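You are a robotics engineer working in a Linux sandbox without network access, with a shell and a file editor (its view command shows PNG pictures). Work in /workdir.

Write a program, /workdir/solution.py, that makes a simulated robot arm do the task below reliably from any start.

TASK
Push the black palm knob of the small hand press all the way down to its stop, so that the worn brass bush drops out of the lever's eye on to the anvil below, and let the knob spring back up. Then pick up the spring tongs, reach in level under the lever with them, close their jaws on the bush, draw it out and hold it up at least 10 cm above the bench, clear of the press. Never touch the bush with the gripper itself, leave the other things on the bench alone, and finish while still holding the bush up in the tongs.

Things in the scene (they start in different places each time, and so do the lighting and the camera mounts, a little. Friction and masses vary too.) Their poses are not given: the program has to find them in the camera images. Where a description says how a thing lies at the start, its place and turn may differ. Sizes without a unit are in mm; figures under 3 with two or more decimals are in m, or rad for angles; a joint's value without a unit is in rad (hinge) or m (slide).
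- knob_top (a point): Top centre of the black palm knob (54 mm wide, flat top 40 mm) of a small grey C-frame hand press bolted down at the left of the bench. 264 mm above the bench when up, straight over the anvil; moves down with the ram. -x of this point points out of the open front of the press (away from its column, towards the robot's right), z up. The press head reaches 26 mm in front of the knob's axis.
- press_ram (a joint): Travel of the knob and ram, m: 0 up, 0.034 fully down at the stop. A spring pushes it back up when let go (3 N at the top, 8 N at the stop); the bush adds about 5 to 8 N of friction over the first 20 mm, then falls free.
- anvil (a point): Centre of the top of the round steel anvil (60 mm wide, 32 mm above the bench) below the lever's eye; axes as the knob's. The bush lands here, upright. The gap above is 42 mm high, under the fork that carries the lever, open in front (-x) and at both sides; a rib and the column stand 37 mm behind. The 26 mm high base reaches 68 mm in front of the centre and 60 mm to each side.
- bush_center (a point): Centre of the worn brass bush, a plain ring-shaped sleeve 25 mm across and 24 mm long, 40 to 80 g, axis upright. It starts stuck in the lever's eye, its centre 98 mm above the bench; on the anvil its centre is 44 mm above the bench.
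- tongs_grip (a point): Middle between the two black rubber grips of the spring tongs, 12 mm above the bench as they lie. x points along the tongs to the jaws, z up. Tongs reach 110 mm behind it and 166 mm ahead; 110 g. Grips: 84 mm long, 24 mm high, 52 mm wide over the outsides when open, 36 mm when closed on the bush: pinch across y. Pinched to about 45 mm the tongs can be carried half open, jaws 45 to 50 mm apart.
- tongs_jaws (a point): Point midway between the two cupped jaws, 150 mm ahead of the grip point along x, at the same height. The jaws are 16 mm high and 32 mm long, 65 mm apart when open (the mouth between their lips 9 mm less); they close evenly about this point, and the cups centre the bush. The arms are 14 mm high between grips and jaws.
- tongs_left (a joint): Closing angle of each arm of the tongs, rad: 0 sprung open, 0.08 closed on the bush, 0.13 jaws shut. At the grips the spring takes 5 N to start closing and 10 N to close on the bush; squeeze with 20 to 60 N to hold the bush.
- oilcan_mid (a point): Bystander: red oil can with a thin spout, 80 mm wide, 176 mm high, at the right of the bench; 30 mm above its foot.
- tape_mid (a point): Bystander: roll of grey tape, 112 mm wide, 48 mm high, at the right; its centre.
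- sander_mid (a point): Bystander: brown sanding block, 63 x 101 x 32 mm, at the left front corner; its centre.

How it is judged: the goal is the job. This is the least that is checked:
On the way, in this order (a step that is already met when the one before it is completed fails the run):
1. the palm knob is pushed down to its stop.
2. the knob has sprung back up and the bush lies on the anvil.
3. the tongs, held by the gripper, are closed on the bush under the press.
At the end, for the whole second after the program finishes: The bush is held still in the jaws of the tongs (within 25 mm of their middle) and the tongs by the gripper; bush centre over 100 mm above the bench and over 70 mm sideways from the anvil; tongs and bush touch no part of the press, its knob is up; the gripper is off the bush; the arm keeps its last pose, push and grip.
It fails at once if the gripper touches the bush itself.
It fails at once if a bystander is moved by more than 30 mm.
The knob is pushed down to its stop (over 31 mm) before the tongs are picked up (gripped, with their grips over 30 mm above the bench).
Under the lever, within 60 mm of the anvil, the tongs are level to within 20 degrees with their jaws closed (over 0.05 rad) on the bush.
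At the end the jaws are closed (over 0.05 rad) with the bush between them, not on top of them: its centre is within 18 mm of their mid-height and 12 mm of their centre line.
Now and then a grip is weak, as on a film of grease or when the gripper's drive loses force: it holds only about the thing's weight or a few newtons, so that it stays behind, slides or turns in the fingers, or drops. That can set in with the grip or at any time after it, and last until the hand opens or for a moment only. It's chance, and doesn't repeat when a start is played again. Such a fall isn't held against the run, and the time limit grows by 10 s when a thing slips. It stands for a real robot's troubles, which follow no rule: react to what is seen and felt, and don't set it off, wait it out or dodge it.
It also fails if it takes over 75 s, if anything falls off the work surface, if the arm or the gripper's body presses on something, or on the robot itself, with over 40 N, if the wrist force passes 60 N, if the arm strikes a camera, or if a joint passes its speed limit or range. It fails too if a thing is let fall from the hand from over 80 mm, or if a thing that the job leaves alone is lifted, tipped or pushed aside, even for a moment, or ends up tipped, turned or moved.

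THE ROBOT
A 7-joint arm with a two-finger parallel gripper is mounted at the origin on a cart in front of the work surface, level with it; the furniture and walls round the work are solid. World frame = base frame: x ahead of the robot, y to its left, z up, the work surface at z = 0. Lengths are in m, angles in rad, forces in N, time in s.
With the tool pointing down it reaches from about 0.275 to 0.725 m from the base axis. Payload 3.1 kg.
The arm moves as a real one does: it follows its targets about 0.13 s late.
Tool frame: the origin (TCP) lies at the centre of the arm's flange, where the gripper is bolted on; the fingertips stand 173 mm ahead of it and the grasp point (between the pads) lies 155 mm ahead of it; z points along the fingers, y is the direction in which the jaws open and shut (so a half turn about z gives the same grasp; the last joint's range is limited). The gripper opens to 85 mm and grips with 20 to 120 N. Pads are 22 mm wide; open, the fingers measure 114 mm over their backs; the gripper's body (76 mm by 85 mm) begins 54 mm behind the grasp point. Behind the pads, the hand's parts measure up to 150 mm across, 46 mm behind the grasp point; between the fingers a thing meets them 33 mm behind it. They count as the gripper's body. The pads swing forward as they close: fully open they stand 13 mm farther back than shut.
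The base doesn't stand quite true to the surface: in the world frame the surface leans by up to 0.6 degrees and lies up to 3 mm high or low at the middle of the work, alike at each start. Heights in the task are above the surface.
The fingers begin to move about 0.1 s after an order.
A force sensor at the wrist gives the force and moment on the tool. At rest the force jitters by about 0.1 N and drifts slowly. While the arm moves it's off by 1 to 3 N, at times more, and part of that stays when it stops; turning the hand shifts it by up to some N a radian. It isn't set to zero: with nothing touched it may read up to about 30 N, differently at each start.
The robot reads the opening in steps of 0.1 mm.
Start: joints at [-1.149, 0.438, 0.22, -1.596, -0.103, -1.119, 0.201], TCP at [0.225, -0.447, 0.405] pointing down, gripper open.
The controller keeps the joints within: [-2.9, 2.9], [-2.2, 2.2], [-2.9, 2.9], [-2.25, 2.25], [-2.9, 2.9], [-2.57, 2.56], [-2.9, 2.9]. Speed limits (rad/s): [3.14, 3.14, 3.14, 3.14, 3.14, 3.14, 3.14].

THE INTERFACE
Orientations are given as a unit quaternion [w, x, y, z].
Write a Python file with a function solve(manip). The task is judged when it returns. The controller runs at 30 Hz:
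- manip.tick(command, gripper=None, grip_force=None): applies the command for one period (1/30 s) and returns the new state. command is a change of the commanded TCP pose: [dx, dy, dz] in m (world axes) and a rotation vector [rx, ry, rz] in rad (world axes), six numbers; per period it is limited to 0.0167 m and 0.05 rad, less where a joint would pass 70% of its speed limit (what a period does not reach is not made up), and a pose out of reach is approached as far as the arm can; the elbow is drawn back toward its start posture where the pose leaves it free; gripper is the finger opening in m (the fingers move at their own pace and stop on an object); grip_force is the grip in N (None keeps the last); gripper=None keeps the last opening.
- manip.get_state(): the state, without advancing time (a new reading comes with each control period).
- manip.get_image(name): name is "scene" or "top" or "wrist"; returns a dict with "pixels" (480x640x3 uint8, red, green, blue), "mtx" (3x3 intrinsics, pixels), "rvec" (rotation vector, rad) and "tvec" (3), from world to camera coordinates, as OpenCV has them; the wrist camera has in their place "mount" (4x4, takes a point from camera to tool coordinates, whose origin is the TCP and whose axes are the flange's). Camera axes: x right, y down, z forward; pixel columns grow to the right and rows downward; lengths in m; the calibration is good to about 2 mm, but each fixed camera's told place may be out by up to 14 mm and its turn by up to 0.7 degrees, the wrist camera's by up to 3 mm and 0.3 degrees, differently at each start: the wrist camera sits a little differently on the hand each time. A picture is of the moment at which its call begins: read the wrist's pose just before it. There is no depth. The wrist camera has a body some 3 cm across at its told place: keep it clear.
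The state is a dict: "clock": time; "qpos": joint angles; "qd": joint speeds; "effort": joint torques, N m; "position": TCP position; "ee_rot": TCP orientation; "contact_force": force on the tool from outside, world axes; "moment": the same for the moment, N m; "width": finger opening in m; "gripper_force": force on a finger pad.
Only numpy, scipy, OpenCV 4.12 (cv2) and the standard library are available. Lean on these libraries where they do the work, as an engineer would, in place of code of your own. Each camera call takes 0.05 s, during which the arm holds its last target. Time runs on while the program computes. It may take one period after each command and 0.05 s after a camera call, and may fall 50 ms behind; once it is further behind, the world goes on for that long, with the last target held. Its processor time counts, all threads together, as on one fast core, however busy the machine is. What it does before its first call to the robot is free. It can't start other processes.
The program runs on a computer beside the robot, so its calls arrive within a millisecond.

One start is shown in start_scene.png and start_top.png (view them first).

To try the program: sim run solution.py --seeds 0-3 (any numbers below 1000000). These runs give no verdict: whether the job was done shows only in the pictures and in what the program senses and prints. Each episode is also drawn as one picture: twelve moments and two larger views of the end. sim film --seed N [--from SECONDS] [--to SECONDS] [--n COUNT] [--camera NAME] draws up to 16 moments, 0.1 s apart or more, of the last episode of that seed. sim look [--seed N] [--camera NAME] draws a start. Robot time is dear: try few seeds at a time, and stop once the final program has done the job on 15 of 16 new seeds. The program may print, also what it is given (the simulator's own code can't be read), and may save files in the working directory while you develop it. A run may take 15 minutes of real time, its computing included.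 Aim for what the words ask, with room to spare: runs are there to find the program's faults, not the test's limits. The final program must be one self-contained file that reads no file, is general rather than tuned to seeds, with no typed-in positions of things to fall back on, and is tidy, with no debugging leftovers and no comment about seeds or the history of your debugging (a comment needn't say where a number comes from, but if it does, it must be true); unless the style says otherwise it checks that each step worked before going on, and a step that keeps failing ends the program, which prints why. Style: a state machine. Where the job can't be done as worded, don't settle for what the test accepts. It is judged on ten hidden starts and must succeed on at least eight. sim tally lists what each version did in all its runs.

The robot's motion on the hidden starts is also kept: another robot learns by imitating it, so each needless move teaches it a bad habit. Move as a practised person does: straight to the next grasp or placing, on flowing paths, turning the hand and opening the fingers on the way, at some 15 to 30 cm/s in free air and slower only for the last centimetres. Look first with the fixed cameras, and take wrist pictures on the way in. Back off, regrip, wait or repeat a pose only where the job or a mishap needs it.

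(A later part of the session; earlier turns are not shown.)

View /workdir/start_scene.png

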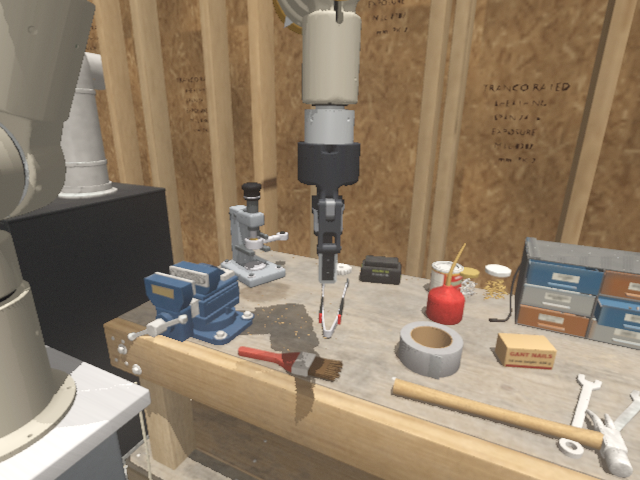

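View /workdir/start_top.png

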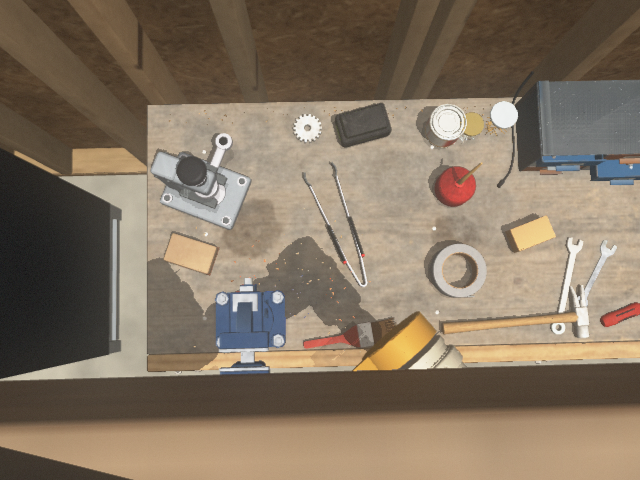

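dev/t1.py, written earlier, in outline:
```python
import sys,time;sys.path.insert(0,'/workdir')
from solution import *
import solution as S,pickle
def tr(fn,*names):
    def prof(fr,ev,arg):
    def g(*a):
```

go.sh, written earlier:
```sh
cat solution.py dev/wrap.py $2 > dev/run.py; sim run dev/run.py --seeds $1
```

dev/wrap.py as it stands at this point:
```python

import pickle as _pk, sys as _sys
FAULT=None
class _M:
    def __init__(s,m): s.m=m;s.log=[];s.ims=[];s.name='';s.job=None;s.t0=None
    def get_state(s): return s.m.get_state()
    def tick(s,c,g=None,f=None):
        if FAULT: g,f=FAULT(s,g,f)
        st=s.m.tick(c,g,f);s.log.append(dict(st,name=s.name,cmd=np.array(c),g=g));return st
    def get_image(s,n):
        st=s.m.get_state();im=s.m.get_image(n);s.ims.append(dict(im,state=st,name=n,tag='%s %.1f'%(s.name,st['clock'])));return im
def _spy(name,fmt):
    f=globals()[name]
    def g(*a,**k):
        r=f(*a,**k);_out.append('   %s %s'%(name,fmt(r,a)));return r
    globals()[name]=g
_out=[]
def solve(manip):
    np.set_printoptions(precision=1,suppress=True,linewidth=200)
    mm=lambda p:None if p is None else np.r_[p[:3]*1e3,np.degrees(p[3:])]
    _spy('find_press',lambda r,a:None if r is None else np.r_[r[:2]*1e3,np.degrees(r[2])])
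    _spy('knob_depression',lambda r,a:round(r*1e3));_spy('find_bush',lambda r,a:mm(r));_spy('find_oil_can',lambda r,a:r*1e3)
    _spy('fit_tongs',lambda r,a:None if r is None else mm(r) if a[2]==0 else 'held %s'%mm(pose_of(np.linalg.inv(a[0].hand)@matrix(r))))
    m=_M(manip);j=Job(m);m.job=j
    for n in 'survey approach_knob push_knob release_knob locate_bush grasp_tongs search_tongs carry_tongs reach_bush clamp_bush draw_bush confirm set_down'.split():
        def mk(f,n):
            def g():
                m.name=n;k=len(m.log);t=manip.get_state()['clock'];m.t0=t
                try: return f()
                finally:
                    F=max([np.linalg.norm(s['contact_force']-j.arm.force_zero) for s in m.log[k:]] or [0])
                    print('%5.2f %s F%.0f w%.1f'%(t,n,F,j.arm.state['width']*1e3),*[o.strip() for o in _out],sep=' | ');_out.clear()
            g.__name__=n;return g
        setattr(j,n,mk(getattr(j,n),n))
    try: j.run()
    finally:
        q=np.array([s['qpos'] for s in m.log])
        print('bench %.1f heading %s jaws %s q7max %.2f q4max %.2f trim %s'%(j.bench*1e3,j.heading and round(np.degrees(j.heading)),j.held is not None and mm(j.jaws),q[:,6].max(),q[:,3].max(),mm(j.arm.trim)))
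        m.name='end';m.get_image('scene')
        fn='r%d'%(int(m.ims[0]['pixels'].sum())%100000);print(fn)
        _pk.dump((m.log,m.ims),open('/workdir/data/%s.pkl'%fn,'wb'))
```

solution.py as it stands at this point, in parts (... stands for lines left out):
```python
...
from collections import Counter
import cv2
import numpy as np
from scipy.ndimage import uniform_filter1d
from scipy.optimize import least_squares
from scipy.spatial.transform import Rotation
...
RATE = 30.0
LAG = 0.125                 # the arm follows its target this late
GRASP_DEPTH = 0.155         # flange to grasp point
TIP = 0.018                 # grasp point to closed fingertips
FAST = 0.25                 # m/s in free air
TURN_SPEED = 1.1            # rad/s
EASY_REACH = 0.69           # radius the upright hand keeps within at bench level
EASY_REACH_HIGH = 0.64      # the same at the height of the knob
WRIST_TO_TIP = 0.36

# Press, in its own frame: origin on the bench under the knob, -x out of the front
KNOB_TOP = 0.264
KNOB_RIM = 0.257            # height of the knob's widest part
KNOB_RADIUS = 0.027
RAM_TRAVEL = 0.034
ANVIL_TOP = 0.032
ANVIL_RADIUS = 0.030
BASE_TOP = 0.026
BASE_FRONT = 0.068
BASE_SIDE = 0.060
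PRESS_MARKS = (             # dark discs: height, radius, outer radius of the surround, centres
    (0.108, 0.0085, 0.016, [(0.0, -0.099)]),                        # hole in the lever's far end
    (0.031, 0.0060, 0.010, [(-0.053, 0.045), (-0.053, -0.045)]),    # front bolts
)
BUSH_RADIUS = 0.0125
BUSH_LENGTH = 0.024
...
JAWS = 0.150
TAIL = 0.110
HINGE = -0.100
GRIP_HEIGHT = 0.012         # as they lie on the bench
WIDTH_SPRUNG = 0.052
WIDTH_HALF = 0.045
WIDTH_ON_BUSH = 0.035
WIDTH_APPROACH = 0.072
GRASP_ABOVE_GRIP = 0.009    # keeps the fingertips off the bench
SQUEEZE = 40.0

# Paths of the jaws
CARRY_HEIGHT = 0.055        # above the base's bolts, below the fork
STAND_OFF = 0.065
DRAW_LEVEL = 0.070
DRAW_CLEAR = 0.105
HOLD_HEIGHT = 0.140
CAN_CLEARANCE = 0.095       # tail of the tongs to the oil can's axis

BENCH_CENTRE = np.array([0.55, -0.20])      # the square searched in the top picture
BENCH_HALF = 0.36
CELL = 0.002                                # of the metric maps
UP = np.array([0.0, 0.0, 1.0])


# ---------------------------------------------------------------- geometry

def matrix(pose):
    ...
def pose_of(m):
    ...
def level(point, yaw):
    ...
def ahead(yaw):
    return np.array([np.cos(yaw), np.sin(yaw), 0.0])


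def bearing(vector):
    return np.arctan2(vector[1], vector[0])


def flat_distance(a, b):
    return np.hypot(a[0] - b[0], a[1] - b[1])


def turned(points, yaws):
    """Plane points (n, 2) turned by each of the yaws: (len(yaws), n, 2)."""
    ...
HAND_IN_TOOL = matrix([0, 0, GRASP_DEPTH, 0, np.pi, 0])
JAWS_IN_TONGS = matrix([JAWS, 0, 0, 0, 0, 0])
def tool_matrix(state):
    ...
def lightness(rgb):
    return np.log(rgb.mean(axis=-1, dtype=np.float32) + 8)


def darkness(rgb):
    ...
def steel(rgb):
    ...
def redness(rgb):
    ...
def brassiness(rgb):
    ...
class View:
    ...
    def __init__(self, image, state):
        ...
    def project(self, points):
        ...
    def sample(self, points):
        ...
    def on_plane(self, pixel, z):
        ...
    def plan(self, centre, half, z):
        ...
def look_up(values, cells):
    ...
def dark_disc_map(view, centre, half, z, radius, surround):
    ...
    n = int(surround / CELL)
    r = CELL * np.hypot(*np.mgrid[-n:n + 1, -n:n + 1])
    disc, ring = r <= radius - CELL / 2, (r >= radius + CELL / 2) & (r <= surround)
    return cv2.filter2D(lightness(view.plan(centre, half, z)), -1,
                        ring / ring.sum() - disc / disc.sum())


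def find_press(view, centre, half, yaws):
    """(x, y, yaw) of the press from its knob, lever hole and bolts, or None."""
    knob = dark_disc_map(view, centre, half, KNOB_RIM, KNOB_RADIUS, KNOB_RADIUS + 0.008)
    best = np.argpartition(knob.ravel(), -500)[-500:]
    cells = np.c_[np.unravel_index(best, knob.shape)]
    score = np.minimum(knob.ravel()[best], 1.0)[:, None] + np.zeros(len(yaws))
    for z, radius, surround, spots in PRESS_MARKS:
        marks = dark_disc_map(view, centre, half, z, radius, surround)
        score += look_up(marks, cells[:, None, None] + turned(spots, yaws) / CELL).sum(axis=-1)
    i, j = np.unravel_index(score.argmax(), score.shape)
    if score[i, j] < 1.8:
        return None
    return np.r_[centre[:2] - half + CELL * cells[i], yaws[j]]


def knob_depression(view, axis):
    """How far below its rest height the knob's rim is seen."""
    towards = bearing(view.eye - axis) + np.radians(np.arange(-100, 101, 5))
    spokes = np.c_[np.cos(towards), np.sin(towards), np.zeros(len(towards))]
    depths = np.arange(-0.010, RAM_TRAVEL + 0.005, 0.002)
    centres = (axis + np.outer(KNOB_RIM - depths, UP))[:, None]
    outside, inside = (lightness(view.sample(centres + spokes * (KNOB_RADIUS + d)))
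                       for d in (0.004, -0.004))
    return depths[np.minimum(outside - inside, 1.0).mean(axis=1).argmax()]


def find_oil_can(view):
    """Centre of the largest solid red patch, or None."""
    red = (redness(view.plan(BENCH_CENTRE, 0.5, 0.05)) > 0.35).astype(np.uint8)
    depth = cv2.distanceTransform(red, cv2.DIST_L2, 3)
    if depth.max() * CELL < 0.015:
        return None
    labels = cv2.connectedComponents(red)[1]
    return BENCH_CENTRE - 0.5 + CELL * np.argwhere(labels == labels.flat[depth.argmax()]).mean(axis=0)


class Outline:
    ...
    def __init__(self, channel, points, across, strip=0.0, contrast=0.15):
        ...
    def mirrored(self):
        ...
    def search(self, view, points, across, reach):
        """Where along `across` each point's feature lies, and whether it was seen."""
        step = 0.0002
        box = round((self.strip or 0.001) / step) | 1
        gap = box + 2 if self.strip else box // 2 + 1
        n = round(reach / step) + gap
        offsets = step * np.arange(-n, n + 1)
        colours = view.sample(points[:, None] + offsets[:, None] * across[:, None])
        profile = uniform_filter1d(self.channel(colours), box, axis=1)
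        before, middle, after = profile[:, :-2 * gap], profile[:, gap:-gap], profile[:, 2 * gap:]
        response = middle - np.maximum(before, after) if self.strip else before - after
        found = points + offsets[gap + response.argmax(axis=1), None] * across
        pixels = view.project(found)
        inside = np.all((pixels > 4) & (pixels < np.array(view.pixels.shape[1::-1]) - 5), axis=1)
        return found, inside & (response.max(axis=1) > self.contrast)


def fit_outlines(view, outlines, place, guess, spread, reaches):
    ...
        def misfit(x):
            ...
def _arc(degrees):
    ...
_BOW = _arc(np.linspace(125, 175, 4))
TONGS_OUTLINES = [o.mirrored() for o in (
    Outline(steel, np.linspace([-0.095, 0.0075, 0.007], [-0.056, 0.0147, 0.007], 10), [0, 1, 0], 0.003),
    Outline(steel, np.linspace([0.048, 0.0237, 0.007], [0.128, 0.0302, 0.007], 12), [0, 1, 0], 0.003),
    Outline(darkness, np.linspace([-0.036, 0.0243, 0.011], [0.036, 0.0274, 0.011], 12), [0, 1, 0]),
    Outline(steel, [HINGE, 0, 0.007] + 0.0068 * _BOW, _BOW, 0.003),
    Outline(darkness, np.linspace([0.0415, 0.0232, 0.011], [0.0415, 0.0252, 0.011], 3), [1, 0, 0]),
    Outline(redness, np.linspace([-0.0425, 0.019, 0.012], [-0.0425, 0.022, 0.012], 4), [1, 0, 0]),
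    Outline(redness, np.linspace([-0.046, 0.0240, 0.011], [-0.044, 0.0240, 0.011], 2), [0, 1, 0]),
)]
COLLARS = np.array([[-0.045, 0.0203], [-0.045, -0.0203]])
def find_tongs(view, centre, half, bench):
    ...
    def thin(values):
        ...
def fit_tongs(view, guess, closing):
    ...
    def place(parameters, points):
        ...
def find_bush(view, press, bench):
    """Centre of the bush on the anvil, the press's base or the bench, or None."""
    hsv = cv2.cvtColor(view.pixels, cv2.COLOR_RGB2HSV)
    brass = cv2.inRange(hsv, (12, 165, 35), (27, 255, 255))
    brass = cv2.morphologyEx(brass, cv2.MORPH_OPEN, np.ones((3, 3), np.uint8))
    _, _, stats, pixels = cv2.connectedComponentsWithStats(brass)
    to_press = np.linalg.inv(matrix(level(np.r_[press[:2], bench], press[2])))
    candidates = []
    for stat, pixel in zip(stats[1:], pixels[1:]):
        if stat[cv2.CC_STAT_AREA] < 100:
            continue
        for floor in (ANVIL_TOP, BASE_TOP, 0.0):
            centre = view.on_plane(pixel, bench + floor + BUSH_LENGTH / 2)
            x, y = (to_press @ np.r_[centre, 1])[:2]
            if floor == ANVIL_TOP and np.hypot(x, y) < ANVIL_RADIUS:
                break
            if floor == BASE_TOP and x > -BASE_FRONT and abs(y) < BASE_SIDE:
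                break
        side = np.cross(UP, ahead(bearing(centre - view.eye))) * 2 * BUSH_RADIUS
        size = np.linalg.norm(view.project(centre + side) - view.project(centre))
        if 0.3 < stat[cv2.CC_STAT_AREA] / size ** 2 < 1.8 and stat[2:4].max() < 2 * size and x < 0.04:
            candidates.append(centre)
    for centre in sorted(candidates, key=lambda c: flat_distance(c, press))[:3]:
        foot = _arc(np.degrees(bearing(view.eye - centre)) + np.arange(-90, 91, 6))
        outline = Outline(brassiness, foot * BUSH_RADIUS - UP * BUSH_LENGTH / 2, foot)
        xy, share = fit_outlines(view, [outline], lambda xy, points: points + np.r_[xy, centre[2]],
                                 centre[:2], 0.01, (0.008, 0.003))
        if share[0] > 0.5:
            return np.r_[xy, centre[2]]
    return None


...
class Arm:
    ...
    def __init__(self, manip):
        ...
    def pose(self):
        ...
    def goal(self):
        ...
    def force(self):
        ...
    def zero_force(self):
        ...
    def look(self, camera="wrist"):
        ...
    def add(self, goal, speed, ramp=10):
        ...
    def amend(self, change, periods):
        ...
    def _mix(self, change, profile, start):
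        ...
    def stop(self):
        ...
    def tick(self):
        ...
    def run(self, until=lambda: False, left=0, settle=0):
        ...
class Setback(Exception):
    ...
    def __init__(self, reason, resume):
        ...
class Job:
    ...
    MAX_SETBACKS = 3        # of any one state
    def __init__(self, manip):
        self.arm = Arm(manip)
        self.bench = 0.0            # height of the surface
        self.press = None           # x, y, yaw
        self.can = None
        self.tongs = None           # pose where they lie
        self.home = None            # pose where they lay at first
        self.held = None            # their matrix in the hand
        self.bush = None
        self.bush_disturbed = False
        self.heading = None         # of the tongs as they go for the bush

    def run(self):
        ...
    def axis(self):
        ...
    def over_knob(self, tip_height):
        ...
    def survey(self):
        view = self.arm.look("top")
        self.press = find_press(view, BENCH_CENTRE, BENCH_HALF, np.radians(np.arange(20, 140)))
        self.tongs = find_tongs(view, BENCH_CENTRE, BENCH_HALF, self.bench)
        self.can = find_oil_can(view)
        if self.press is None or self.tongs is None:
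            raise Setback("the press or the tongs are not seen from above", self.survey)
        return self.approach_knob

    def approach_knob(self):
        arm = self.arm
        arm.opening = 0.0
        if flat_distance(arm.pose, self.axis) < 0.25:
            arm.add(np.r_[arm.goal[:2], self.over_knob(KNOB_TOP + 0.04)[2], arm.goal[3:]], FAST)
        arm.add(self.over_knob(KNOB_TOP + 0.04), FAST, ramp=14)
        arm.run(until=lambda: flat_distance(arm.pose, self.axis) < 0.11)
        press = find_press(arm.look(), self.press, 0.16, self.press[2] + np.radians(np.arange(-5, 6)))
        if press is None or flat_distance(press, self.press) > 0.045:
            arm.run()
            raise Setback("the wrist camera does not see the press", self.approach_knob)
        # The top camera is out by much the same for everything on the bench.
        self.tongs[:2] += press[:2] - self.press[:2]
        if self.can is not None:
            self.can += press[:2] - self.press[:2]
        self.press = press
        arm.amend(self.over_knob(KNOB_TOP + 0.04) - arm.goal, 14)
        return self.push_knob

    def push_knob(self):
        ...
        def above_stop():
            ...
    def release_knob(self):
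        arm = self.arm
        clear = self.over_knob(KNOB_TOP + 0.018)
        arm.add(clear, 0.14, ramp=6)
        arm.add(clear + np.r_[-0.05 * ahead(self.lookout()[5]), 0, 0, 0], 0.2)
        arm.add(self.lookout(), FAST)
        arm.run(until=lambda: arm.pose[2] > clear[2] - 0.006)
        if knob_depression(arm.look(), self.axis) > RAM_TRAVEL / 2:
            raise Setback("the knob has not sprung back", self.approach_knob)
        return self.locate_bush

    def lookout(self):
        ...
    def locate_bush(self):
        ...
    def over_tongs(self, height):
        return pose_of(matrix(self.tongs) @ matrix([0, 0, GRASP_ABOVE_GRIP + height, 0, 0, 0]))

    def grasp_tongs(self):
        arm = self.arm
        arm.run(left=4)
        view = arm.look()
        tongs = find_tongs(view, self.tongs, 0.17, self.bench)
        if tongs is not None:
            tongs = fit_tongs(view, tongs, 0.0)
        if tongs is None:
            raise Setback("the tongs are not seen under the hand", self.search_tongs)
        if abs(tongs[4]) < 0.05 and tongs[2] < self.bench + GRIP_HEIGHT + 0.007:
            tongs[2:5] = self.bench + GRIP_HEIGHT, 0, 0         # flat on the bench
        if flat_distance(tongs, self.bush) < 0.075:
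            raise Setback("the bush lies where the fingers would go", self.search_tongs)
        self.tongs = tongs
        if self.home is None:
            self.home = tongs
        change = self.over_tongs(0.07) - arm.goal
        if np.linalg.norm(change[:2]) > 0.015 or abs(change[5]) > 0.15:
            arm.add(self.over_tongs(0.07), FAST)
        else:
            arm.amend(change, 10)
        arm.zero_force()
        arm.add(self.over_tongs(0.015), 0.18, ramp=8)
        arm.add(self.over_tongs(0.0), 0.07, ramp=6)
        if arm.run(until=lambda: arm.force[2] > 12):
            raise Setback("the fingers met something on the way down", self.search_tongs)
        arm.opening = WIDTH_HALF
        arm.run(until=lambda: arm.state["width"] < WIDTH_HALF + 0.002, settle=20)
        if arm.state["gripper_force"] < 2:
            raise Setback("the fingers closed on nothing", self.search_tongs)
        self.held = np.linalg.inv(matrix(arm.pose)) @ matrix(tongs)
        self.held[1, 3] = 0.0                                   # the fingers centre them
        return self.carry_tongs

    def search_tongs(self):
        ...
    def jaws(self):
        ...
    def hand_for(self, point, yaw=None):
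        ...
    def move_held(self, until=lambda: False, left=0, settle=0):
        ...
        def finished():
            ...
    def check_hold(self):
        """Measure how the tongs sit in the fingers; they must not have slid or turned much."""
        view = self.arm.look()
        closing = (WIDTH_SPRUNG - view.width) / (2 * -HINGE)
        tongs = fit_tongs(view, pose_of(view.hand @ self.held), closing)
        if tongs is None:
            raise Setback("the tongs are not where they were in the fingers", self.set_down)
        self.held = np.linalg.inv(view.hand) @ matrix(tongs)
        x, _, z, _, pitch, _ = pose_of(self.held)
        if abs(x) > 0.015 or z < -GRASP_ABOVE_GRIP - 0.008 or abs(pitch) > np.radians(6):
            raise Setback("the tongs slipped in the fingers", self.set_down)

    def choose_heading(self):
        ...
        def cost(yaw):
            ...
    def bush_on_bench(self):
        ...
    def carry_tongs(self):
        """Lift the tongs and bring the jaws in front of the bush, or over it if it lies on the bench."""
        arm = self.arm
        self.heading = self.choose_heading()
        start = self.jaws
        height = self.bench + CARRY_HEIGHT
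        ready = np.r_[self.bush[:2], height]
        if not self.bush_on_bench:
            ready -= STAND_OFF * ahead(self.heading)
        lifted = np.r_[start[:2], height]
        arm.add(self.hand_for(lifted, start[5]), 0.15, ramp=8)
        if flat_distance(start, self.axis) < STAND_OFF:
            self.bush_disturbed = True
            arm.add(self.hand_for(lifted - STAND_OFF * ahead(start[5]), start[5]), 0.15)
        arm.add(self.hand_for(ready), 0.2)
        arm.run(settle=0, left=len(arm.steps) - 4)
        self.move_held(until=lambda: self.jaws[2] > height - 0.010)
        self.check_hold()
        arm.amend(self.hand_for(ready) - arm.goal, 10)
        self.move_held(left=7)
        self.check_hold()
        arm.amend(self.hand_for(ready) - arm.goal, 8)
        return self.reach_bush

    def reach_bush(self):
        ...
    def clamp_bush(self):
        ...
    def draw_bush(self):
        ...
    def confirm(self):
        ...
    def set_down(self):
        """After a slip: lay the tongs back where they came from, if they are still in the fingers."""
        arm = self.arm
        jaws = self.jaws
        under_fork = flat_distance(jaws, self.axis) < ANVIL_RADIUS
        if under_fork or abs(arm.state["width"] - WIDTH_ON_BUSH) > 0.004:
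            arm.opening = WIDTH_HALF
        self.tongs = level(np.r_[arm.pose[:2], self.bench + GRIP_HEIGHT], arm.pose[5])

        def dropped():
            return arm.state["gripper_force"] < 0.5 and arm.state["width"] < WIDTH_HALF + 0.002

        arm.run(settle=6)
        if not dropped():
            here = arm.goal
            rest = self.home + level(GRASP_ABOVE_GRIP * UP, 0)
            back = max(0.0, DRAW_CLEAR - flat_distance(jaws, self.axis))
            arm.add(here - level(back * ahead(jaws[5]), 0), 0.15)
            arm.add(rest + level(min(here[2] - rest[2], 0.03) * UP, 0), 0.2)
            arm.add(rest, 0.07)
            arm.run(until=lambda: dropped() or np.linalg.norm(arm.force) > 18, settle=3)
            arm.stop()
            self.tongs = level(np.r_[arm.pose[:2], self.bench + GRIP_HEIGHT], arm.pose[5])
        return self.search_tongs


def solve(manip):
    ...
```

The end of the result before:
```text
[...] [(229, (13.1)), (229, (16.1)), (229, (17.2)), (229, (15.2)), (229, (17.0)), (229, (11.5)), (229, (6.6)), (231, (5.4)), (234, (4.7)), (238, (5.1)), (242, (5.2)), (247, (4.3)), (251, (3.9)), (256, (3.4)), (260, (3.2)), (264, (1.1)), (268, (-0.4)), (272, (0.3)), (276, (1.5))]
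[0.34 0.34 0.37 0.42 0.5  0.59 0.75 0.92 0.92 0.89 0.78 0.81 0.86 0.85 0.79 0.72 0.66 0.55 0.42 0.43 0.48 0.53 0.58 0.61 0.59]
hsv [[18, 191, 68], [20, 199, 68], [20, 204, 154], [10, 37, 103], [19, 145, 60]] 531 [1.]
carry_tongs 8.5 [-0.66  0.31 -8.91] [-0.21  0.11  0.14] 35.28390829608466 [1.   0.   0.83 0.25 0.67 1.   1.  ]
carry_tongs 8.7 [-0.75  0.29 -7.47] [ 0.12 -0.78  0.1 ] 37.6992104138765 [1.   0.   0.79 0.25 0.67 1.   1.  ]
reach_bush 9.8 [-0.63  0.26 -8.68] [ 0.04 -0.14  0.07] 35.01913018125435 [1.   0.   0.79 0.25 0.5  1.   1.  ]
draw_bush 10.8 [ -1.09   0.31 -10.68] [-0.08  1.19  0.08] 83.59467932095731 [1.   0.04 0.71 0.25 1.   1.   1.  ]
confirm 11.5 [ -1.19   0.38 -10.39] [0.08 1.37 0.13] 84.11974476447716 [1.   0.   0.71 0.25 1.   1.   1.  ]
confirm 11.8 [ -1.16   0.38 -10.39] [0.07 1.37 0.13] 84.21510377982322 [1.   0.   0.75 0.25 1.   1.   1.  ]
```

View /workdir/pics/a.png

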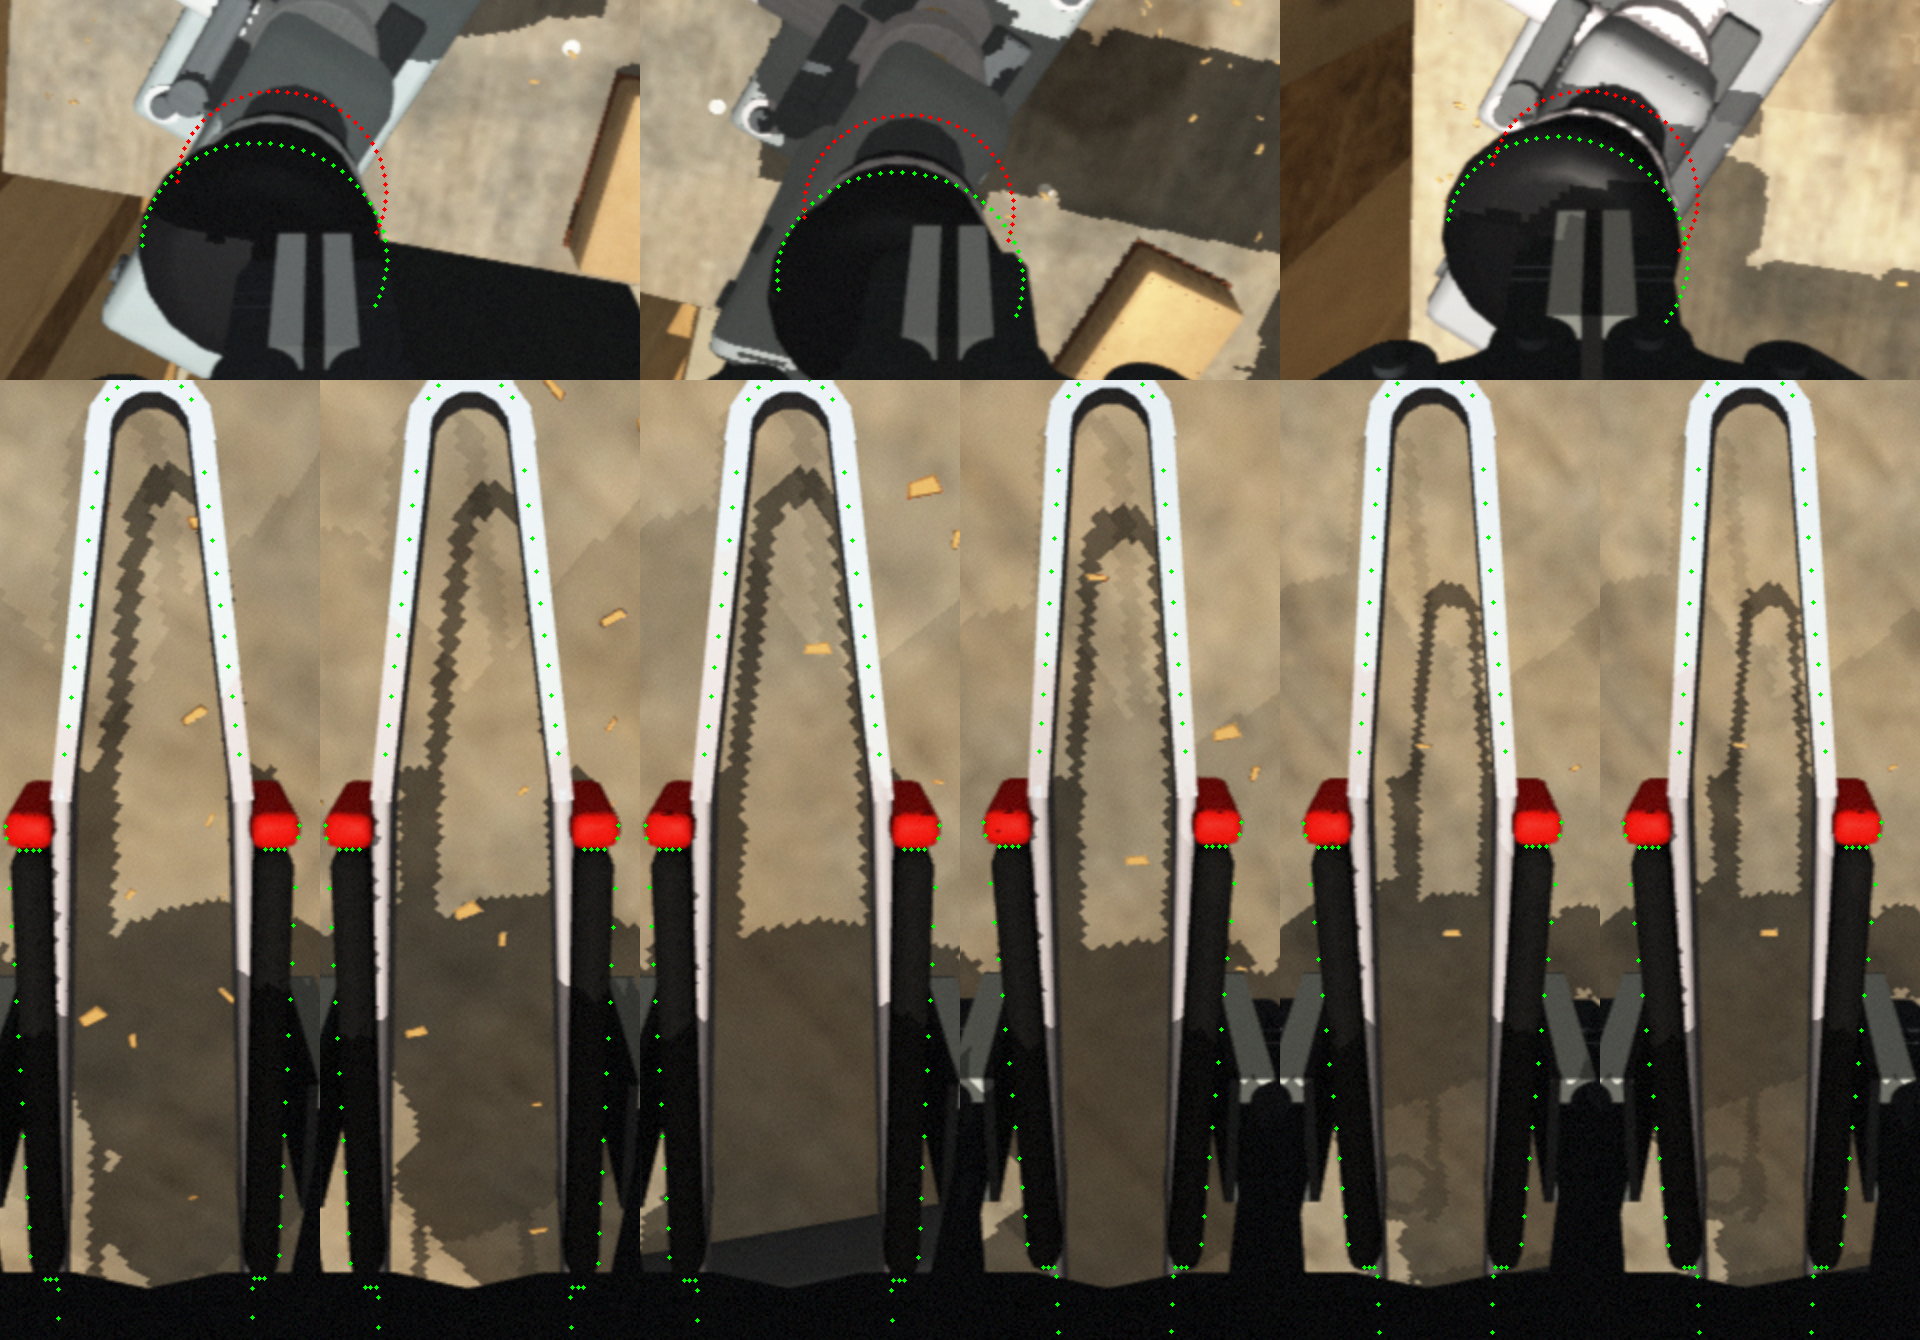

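```bash
cd /workdir; cat > dev/t3.py <<'E'
from t1 import *
np.set_printoptions(precision=2,suppress=True,linewidth=220)
for f,ax in (('r3705',[.666,-.026,0]),('r15406',[.626,-.104,0]),('r64138',[.692,-.136,0])):
    log,ims=pickle.load(open(f'data/{f}.pkl','rb'));ax=np.array(ax)
    for im in ims:
        v=View(im,im['state'])
        if im['tag'][:4] in('rele','appr'):
          o=[]
          for r in (.018,.020,.022,.024):
            sp=S._arc(np.degrees(bearing(v.eye-ax))+np.arange(-40,41,5));zs=np.arange(.18,.26,.001)
            c=(ax+np.outer(zs,UP))[:,None]
            a,b,d=(lightness(v.sample(c+sp*(r+e))) for e in(-.003,0,.003))
            s=(b-np.maximum(a,d)).mean(1);k=s.argmax();o.append((r,round(zs[k],3).item(),round(s[k].item(),2),round(s[abs(zs-zs[k])>.008].max().item(),2)))
          print(f,im['tag'],o)
E
OPENBLAS_NUM_THREADS=1 python dev/t3.py
```

```text
r3705 approach_knob 2.5 [(0.018, 0.224, 1.35, 0.05), (0.02, 0.227, 1.29, 0.01), (0.022, 0.23, 1.11, 0.01), (0.024, 0.233, 0.88, 0.02)]
r3705 approach_knob 3.0 [(0.018, 0.215, 0.53, 0.05), (0.02, 0.222, 0.46, 0.02), (0.022, 0.229, 0.41, 0.01), (0.024, 0.236, 0.39, 0.01)]
r3705 release_knob 5.5 [(0.018, 0.218, 0.71, 0.05), (0.02, 0.224, 0.62, 0.02), (0.022, 0.229, 0.51, 0.02), (0.024, 0.235, 0.47, 0.01)]
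r15406 approach_knob 2.0 [(0.018, 0.229, 1.3, 0.01), (0.02, 0.232, 1.29, 0.01), (0.022, 0.235, 1.16, 0.0), (0.024, 0.238, 0.97, 0.01)]
r15406 release_knob 4.5 [(0.018, 0.226, 0.72, 0.01), (0.02, 0.231, 0.66, 0.02), (0.022, 0.236, 0.53, 0.01), (0.024, 0.241, 0.5, 0.01)]
r64138 approach_knob 2.2 [(0.018, 0.221, 1.75, 0.12), (0.02, 0.224, 1.72, 0.1), (0.022, 0.227, 1.58, 0.06), (0.024, 0.23, 1.36, 0.05)]
r64138 approach_knob 2.8 [(0.018, 0.208, 1.06, 0.27), (0.02, 0.216, 0.89, 0.25), (0.022, 0.224, 0.71, 0.05), (0.024, 0.232, 0.57, 0.06)]
r64138 release_knob 5.2 [(0.018, 0.214, 1.39, 0.14), (0.02, 0.219, 1.26, 0.04), (0.022, 0.225, 1.19, 0.05), (0.024, 0.231, 1.05, 0.04)]
```

```bash
cd /workdir; python - <<'E'
s=open('solution.py').read()
def rep(a,b):
    global s
    assert s.count(a)==1,a
    s=s.replace(a,b)
def between(a,b,new):
    global s
    i=s.index(a);j=s.index(b,i);s=s[:i]+new+s[j:]
between('def find_press(','    score = np.minimum(knob','''def find_press(view, centre, within, yaws):
    """(x, y, yaw) of the press from its knob, lever hole and bolts, or None."""
    margin = 60
    half = within + margin * CELL
    knob = dark_disc_map(view, centre, half, KNOB_RIM, KNOB_RADIUS, KNOB_RADIUS + 0.008)
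    knob = knob[margin:-margin, margin:-margin]
    best = np.argsort(knob.ravel())[-2000:]
    cells = np.c_[np.unravel_index(best, knob.shape)] + margin
''')
rep('''    best = np.argsort(knob.ravel())[-2000:]
''','''    count = min(knob.size, 30000 // len(yaws))          # the cells most like the knob
    best = np.argpartition(knob.ravel(), -count)[-count:]
''')
rep('< 1.8:','< 1.5:')
between('def knob_depression','def find_oil_can','''def knob_is_up(view, axis):
    """Whether the bright ring under the knob is seen at its rest height."""
    spokes = arc(np.degrees(bearing(view.eye - axis)) + np.arange(-40, 41, 5))
    travel = np.arange(-0.015, RAM_TRAVEL + 0.010, 0.001)
    centres = (axis + np.outer(RING_HEIGHT - travel, UP))[:, None]
    inside, ring, outside = (lightness(view.sample(centres + spokes * (RING_RADIUS + d)))
                             for d in (-0.003, 0.0, 0.003))
    contrast = (ring - np.maximum(inside, outside)).mean(axis=1)
    return contrast.max() > 0.12 and travel[contrast.argmax()] < RAM_TRAVEL / 2


''')
between('def _arc','_BOW =','')
s=s.replace('_arc(','arc(').replace('_BOW','BOW')
rep('def flat_distance','''def arc(degrees):
    """Level unit vectors at the given bearings."""
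    return np.array([ahead(a) for a in np.radians(degrees)])


def flat_distance''')
rep('RAM_TRAVEL = 0.034','RING_HEIGHT = 0.230         # the bright ring on the ram under the knob\nRING_RADIUS = 0.022\nRAM_TRAVEL = 0.034')
rep('if knob_depression(arm.look(), self.axis) > RAM_TRAVEL / 2:','if not knob_is_up(arm.look(), self.axis):')
rep('self.press, 0.16, self','self.press, 0.044, self')
rep(' or flat_distance(press, self.press) > 0.045:',':')
rep('BENCH_HALF = 0.36','BENCH_HALF = 0.30')
rep('find_tongs(view, BENCH_CENTRE, BENCH_HALF, self.bench)','find_tongs(view, BENCH_CENTRE, BENCH_HALF + 0.1, self.bench)')
rep('(12, 165, 35)','(12, 145, 30)')
rep('dtype=np.float32) + 8)','dtype=np.float32) + 12)')
rep('GRASP_ABOVE_GRIP = 0.009    # keeps the fingertips off the bench','''# Where they are pinched: the fingertips stay off the bench and the grips' front ends in view.
PINCH = np.array([0.006, 0.0, 0.009])''')
rep('matrix([0, 0, GRASP_ABOVE_GRIP + height, 0, 0, 0])','matrix(level(PINCH + height * UP, 0))')
rep('self.home + level(GRASP_ABOVE_GRIP * UP, 0)','pose_of(matrix(self.home) @ matrix(level(PINCH, 0)))')
rep('''        x, _, z, _, pitch, _ = pose_of(self.held)
        if abs(x) > 0.015 or z < -GRASP_ABOVE_GRIP - 0.008 or abs(pitch) > np.radians(6):''','''        x, _, z, _, pitch, _ = pose_of(self.held) - pose_of(self.pinched)
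        if abs(x) > 0.012 or abs(z) > 0.008 or abs(pitch) > np.radians(6):''')
rep('pose_of(view.hand @ self.held), closing','pose_of(view.hand @ self.pinched), closing')
between('        arm.opening = WIDTH_HALF\n        arm.run(until','        return self.carry_tongs','''        arm.opening = WIDTH_HALF
        arm.run(until=lambda: arm.state["width"] < WIDTH_SPRUNG + 0.013, settle=20)
        arm.amend(level(0.0012 * UP, 0), 2)                     # the pads swing down as they close
        arm.run(until=lambda: arm.state["width"] < WIDTH_HALF + 0.002, settle=20)
        if arm.state["gripper_force"] < 2:
            raise Setback("the fingers closed on nothing", self.search_tongs)
        self.held = self.pinched = np.linalg.inv(matrix(arm.pose)) @ matrix(tongs)
''')
rep("        self.held = None            # their matrix in the hand\n","        self.pinched = None         # their matrix in the hand when picked up\n        self.held = None            # the same as last seen\n")
rep('''        inside = np.all((pixels > 4) & (pixels < np.array(view.pixels.shape[1::-1]) - 5), axis=1)''','''        inside = np.all((pixels > 4) & (pixels < np.array(view.pixels.shape[1::-1]) - 5), axis=1)''')
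rep('arm.run(settle=0, left=len(arm.steps) - 4)','arm.run(left=len(arm.steps) - 3)')
open('solution.py','w').write(s)
E
sed -i "s/_spy('knob_depression',lambda r,a:round(r\*1e3))/_spy('knob_is_up',lambda r,a:r)/" dev/wrap.py
cat > dev/t4.py <<'E'
from t1 import *
import glob
np.set_printoptions(precision=3,suppress=True,linewidth=220);cv2.setNumThreads(1)
for f in sorted(glob.glob('data/r*.pkl')):
    log,ims=pickle.load(open(f,'rb'));v=View(ims[0],ims[0]['state'])
    p,g=tr(find_press)(v,BENCH_CENTRE,BENCH_HALF,np.radians(np.arange(20,140)));o=[f,p,round(g['score'].max(),2),g['ms']]
    t,g=tr(find_tongs)(v,BENCH_CENTRE,.4,0);o+=[t[[0,1,5]],round(g['score'].max(),2)]
    for im in ims[1:]:
        v=View(im,im['state'])
        if im['tag'][:4]=='appr': q,g=tr(find_press)(v,p,.044,p[2]+np.radians(np.arange(-5,6)));o+=[q,round(g['score'].max(),2),g['ms']]
        if im['tag'][:4]=='rele': r,g=tr(knob_is_up)(v,np.r_[q[:2],0]);o+=[r,g['contrast'].max().round(2),g['travel'][g['contrast'].argmax()].round(3)]
        if im['tag'][:4]=='gras': r,g=tr(find_tongs)(v,t,.17,0);o+=['T',g['score'].max().round(2)]
    print(*o)
E
OPENBLAS_NUM_THREADS=1 python dev/t4.py; sh dev/go.sh 2,4,6,7
```

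```text
data/r15406.pkl [ 0.626 -0.112  1.274] 2.57 30 [ 0.504 -0.438  0.663] 1.46 [ 0.626 -0.102  1.292] 2.83 7 True 0.6 -0.002 T 1.47
data/r3705.pkl [ 0.674 -0.028  1.187] 2.66 29 [ 0.47  -0.247  0.07 ] 1.47 [ 0.664 -0.026  1.204] 2.7 7 [ 0.664 -0.026  1.204] 3.6 8 True 0.56 0.0 T 1.48
data/r64138.pkl [ 0.688 -0.136  1.117] 2.74 28 [ 0.497 -0.315  0.524] 1.45 [ 0.69  -0.138  1.117] 2.6 7 [ 0.69  -0.136  1.117] 3.05 7 True 0.65 0.003 T 1.5
seed 2: ran (22.77 s)
  peaks (forces smoothed over 0.04 s; joint_speed as a share of its limit): {'wrist_N': 33.26, 'joint_speed': 0.26}
  printed:
     0.00 survey F0 w85.4 | find_press [692. -30.  70.] | find_oil_can [ 616.7 -540.3]
     0.05 approach_knob F2 w0.0 | find_press [676. -36.  71.]
     2.53 push_knob F16 w0.0
     4.33 release_knob F22 w0.0 | knob_is_up True
     5.02 locate_bush F3 w71.9 | find_bush [686.4 -35.5  44.2]
     5.73 grasp_tongs F16 w45.7 | fit_tongs [ 471.1 -325.9    9.2    0.3    1.9   29.8]
     7.92 carry_tongs F31 w45.2 | fit_tongs held [-5.8  0.  -8.2  0.3  0.2  0.1] | fit_tongs held [-5.5 -0.  -8.8  0.3 -0.4  0.2]
     9.12 reach_bush F2 w45.2 | fit_tongs held [-5.8 -0.  -8.2  0.1 -0.   0.1]
    10.23 clamp_bush F1 w33.9
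    10.53 draw_bush F2 w33.9 | fit_tongs held [-6.3  0.  -9.4  0.1  0.9  0.1]
    11.92 confirm F0 w33.9 | fit_tongs None
    confirm: the tongs are not where they were in the fingers; next: set_down.
    11.97 set_down F24 w33.9
    13.80 search_tongs F39 w61.9
    14.10 locate_bush F4 w71.9 | find_bush [ 600.5 -249.4   12.2]
    15.90 grasp_tongs F16 w45.7 | fit_tongs [ 469.7 -325.9    8.9    0.2    2.1   29.3]
    18.15 carry_tongs F24 w45.2 | fit_tongs held [ -4.3   0.  -10.2   0.4   0.1   0. ] | fit_tongs held [ -4.3   0.  -10.2   0.4   0.1   0. ]
    18.85 reach_bush F2 w45.2 | fit_tongs held [ -4.4   0.1 -10.1   0.3   0.    0.1]
    19.67 clamp_bush F1 w33.9
    19.97 draw_bush F4 w33.9 | fit_tongs held [ -4.7   0.1 -11.2   0.3   0.4  -0. ]
    21.15 confirm F2 w33.9 | fit_tongs held [ -4.9   0.  -11.1   0.3   1.1  -0. ] | fit_tongs held [ -5.    0.  -10.9   0.3   1.3  -0. ]
    Done: the bush is held up in the tongs.
    bench 0.2 heading 30 jaws [ 597.7 -252.5  136.1    0.     1.1   29.5] q7max 2.29 q4max -0.96 trim [-0.8 -1.1  1.5  0.   0.5  0.1]
    r31593
seed 4: ran (12.53 s)
  peaks (forces smoothed over 0.04 s; joint_speed as a share of its limit): {'wrist_N': 18.88, 'joint_speed': 0.28}
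  printed:
     0.00 survey F0 w85.4 | find_press [ 608. -110.   61.] | find_oil_can [ 602.5 -522.3]
     0.05 approach_knob F2 w0.0 | find_press [ 618. -114.   63.]
     2.07 push_knob F18 w0.0
     3.83 release_knob F21 w0.0 | knob_is_up True
     4.55 locate_bush F3 w67.7 | find_bush [ 617.  -115.1   45. ]
     5.17 grasp_tongs F16 w45.7 | fit_tongs [ 517.8 -332.1    9.4   -0.1    0.6   22.3]
     7.05 carry_tongs F18 w45.2 | fit_tongs held [ -6.9  -0.4 -10.3   0.    0.3  -0. ] | fit_tongs held [ -6.8  -0.3 -10.4   0.1   0.2  -0. ]
     8.05 reach_bush F3 w45.2 | fit_tongs held [ -6.9  -0.4 -10.1   0.    0.4  -0.1]
     9.17 clamp_bush F1 w34.0
     9.47 draw_bush F3 w34.0 | fit_tongs held [ -7.3  -0.3 -11.4   0.1   1.2   0. ]
    10.92 confirm F1 w34.0 | fit_tongs held [ -7.3  -0.5 -11.4  -0.    1.2  -0.1] | fit_tongs held [ -7.2  -0.5 -11.5   0.    1.1  -0.1]
    Done: the bush is held up in the tongs.
    bench 1.0 heading 63 jaws [ 571.1 -207.2  137.5    0.     0.7   63. ] q7max 2.40 q4max -1.01 trim [-0.1 -3.2  2.6 -0.   0.4 -0.1]
    r76978
seed 6: stopped at 0.05 s: the program stopped with an error, or used up its computing time (0.05 s)
  peaks (forces smoothed over 0.04 s; joint_speed as a share of its limit): {'wrist_N': 0.18, 'joint_speed': 0.0}
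  printed:
    Traceback (most recent call last):
      File "/workdir/dev/run.py", line 875, in solve
        try: j.run()
             ~~~~~^^
      File "/workdir/dev/run.py", line 504, in run
        state = state()
      File "/workdir/dev/run.py", line 869, in g
        try: return f()
                    ~^^
      File "/workdir/dev/run.py", line 537, in survey
        self.can = find_oil_can(view)
                   ~~~~~~~~~~~~^^^^^^
      File "/workdir/dev/run.py", line 855, in g
        r=f(*a,**k);_out.append('   %s %s'%(name,fmt(r,a)));return r
                                                 ~~~^^^^^
      File "/workdir/dev/run.py", line 862, in <lambda>
        _spy('knob_is_up',lambda r,a:r);_spy('find_bush',lambda r,a:mm(r));_spy('find_oil_can',lambda r,a:r*1e3)
                                                                                                          ~^~~~
    TypeError: unsupported operand type(s) for *: 'NoneType' and 'float'
    
    During handling of the above exception, another exception occurred:
    
    Traceback (most recent call last):
      File "/workdir/dev/run.py", line 878, in solve
        print('bench %.1f heading %s jaws %s q7max %.2f q4max %.2f trim %s'%(j.bench*1e3,j.heading and round(np.degrees(j.heading)),j.held is not None and mm(j.jaws),q[:,6].max(),q[:,3].max(),mm(j.arm.trim)))
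                                                                                                                                                                      ~^^^^^
    IndexError: too many indices for array: array is 1-dimensional, but 2 were indexed
     0.00 survey F0 w85.4 | find_press [602. -48.  76.]
seed 7: ran (12.53 s)
  peaks (forces smoothed over 0.04 s; joint_speed as a share of its limit): {'wrist_N': 20.27, 'joint_speed': 0.32}
  printed:
     0.00 survey F0 w85.4 | find_press [ 566. -120.   56.] | find_oil_can [ 596.9 -571.3]
     0.05 approach_knob F2 w0.0 | find_press [ 564. -120.   56.]
     1.90 push_knob F19 w0.0
     3.60 release_knob F21 w0.0 | knob_is_up True
     4.28 locate_bush F2 w67.7 | find_bush [ 563.1 -120.2   45.4]
     4.90 grasp_tongs F13 w45.7 | fit_tongs [ 513.5 -307.8   12.6   -0.1    0.6   14.4]
     7.02 carry_tongs F18 w45.2 | fit_tongs held [-7.6 -1.2 -7.8  0.1  0.6 -0.2] | fit_tongs held [-7.5 -1.2 -8.   0.2  0.5 -0.2]
     8.05 reach_bush F3 w45.2 | fit_tongs held [-7.2 -1.2 -8.3 -0.   0.2 -0.2]
     9.17 clamp_bush F2 w33.9
     9.47 draw_bush F5 w33.9 | fit_tongs held [-7.8 -1.4 -9.2  0.1  1.1 -0.4]
    10.92 confirm F3 w33.9 | fit_tongs held [-7.9 -1.2 -9.1  0.3  1.1 -0.3] | fit_tongs held [-7.8 -1.2 -9.1  0.1  1.1 -0.2]
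    Done: the bush is held up in the tongs.
    bench 1.4 heading 56 jaws [ 506.8 -207.3  138.5    0.1    0.8   56. ] q7max 2.56 q4max -1.23 trim [-1.4 -2.7  2.1  0.1  0.4 -0.1]
    r65770
seed 2 drawn, picture: /workdir/pics/film_15_2.png
seed 4 drawn, picture: /workdir/pics/film_15_4.png
seed 7 drawn, picture: /workdir/pics/film_15_7.png
4 run
```

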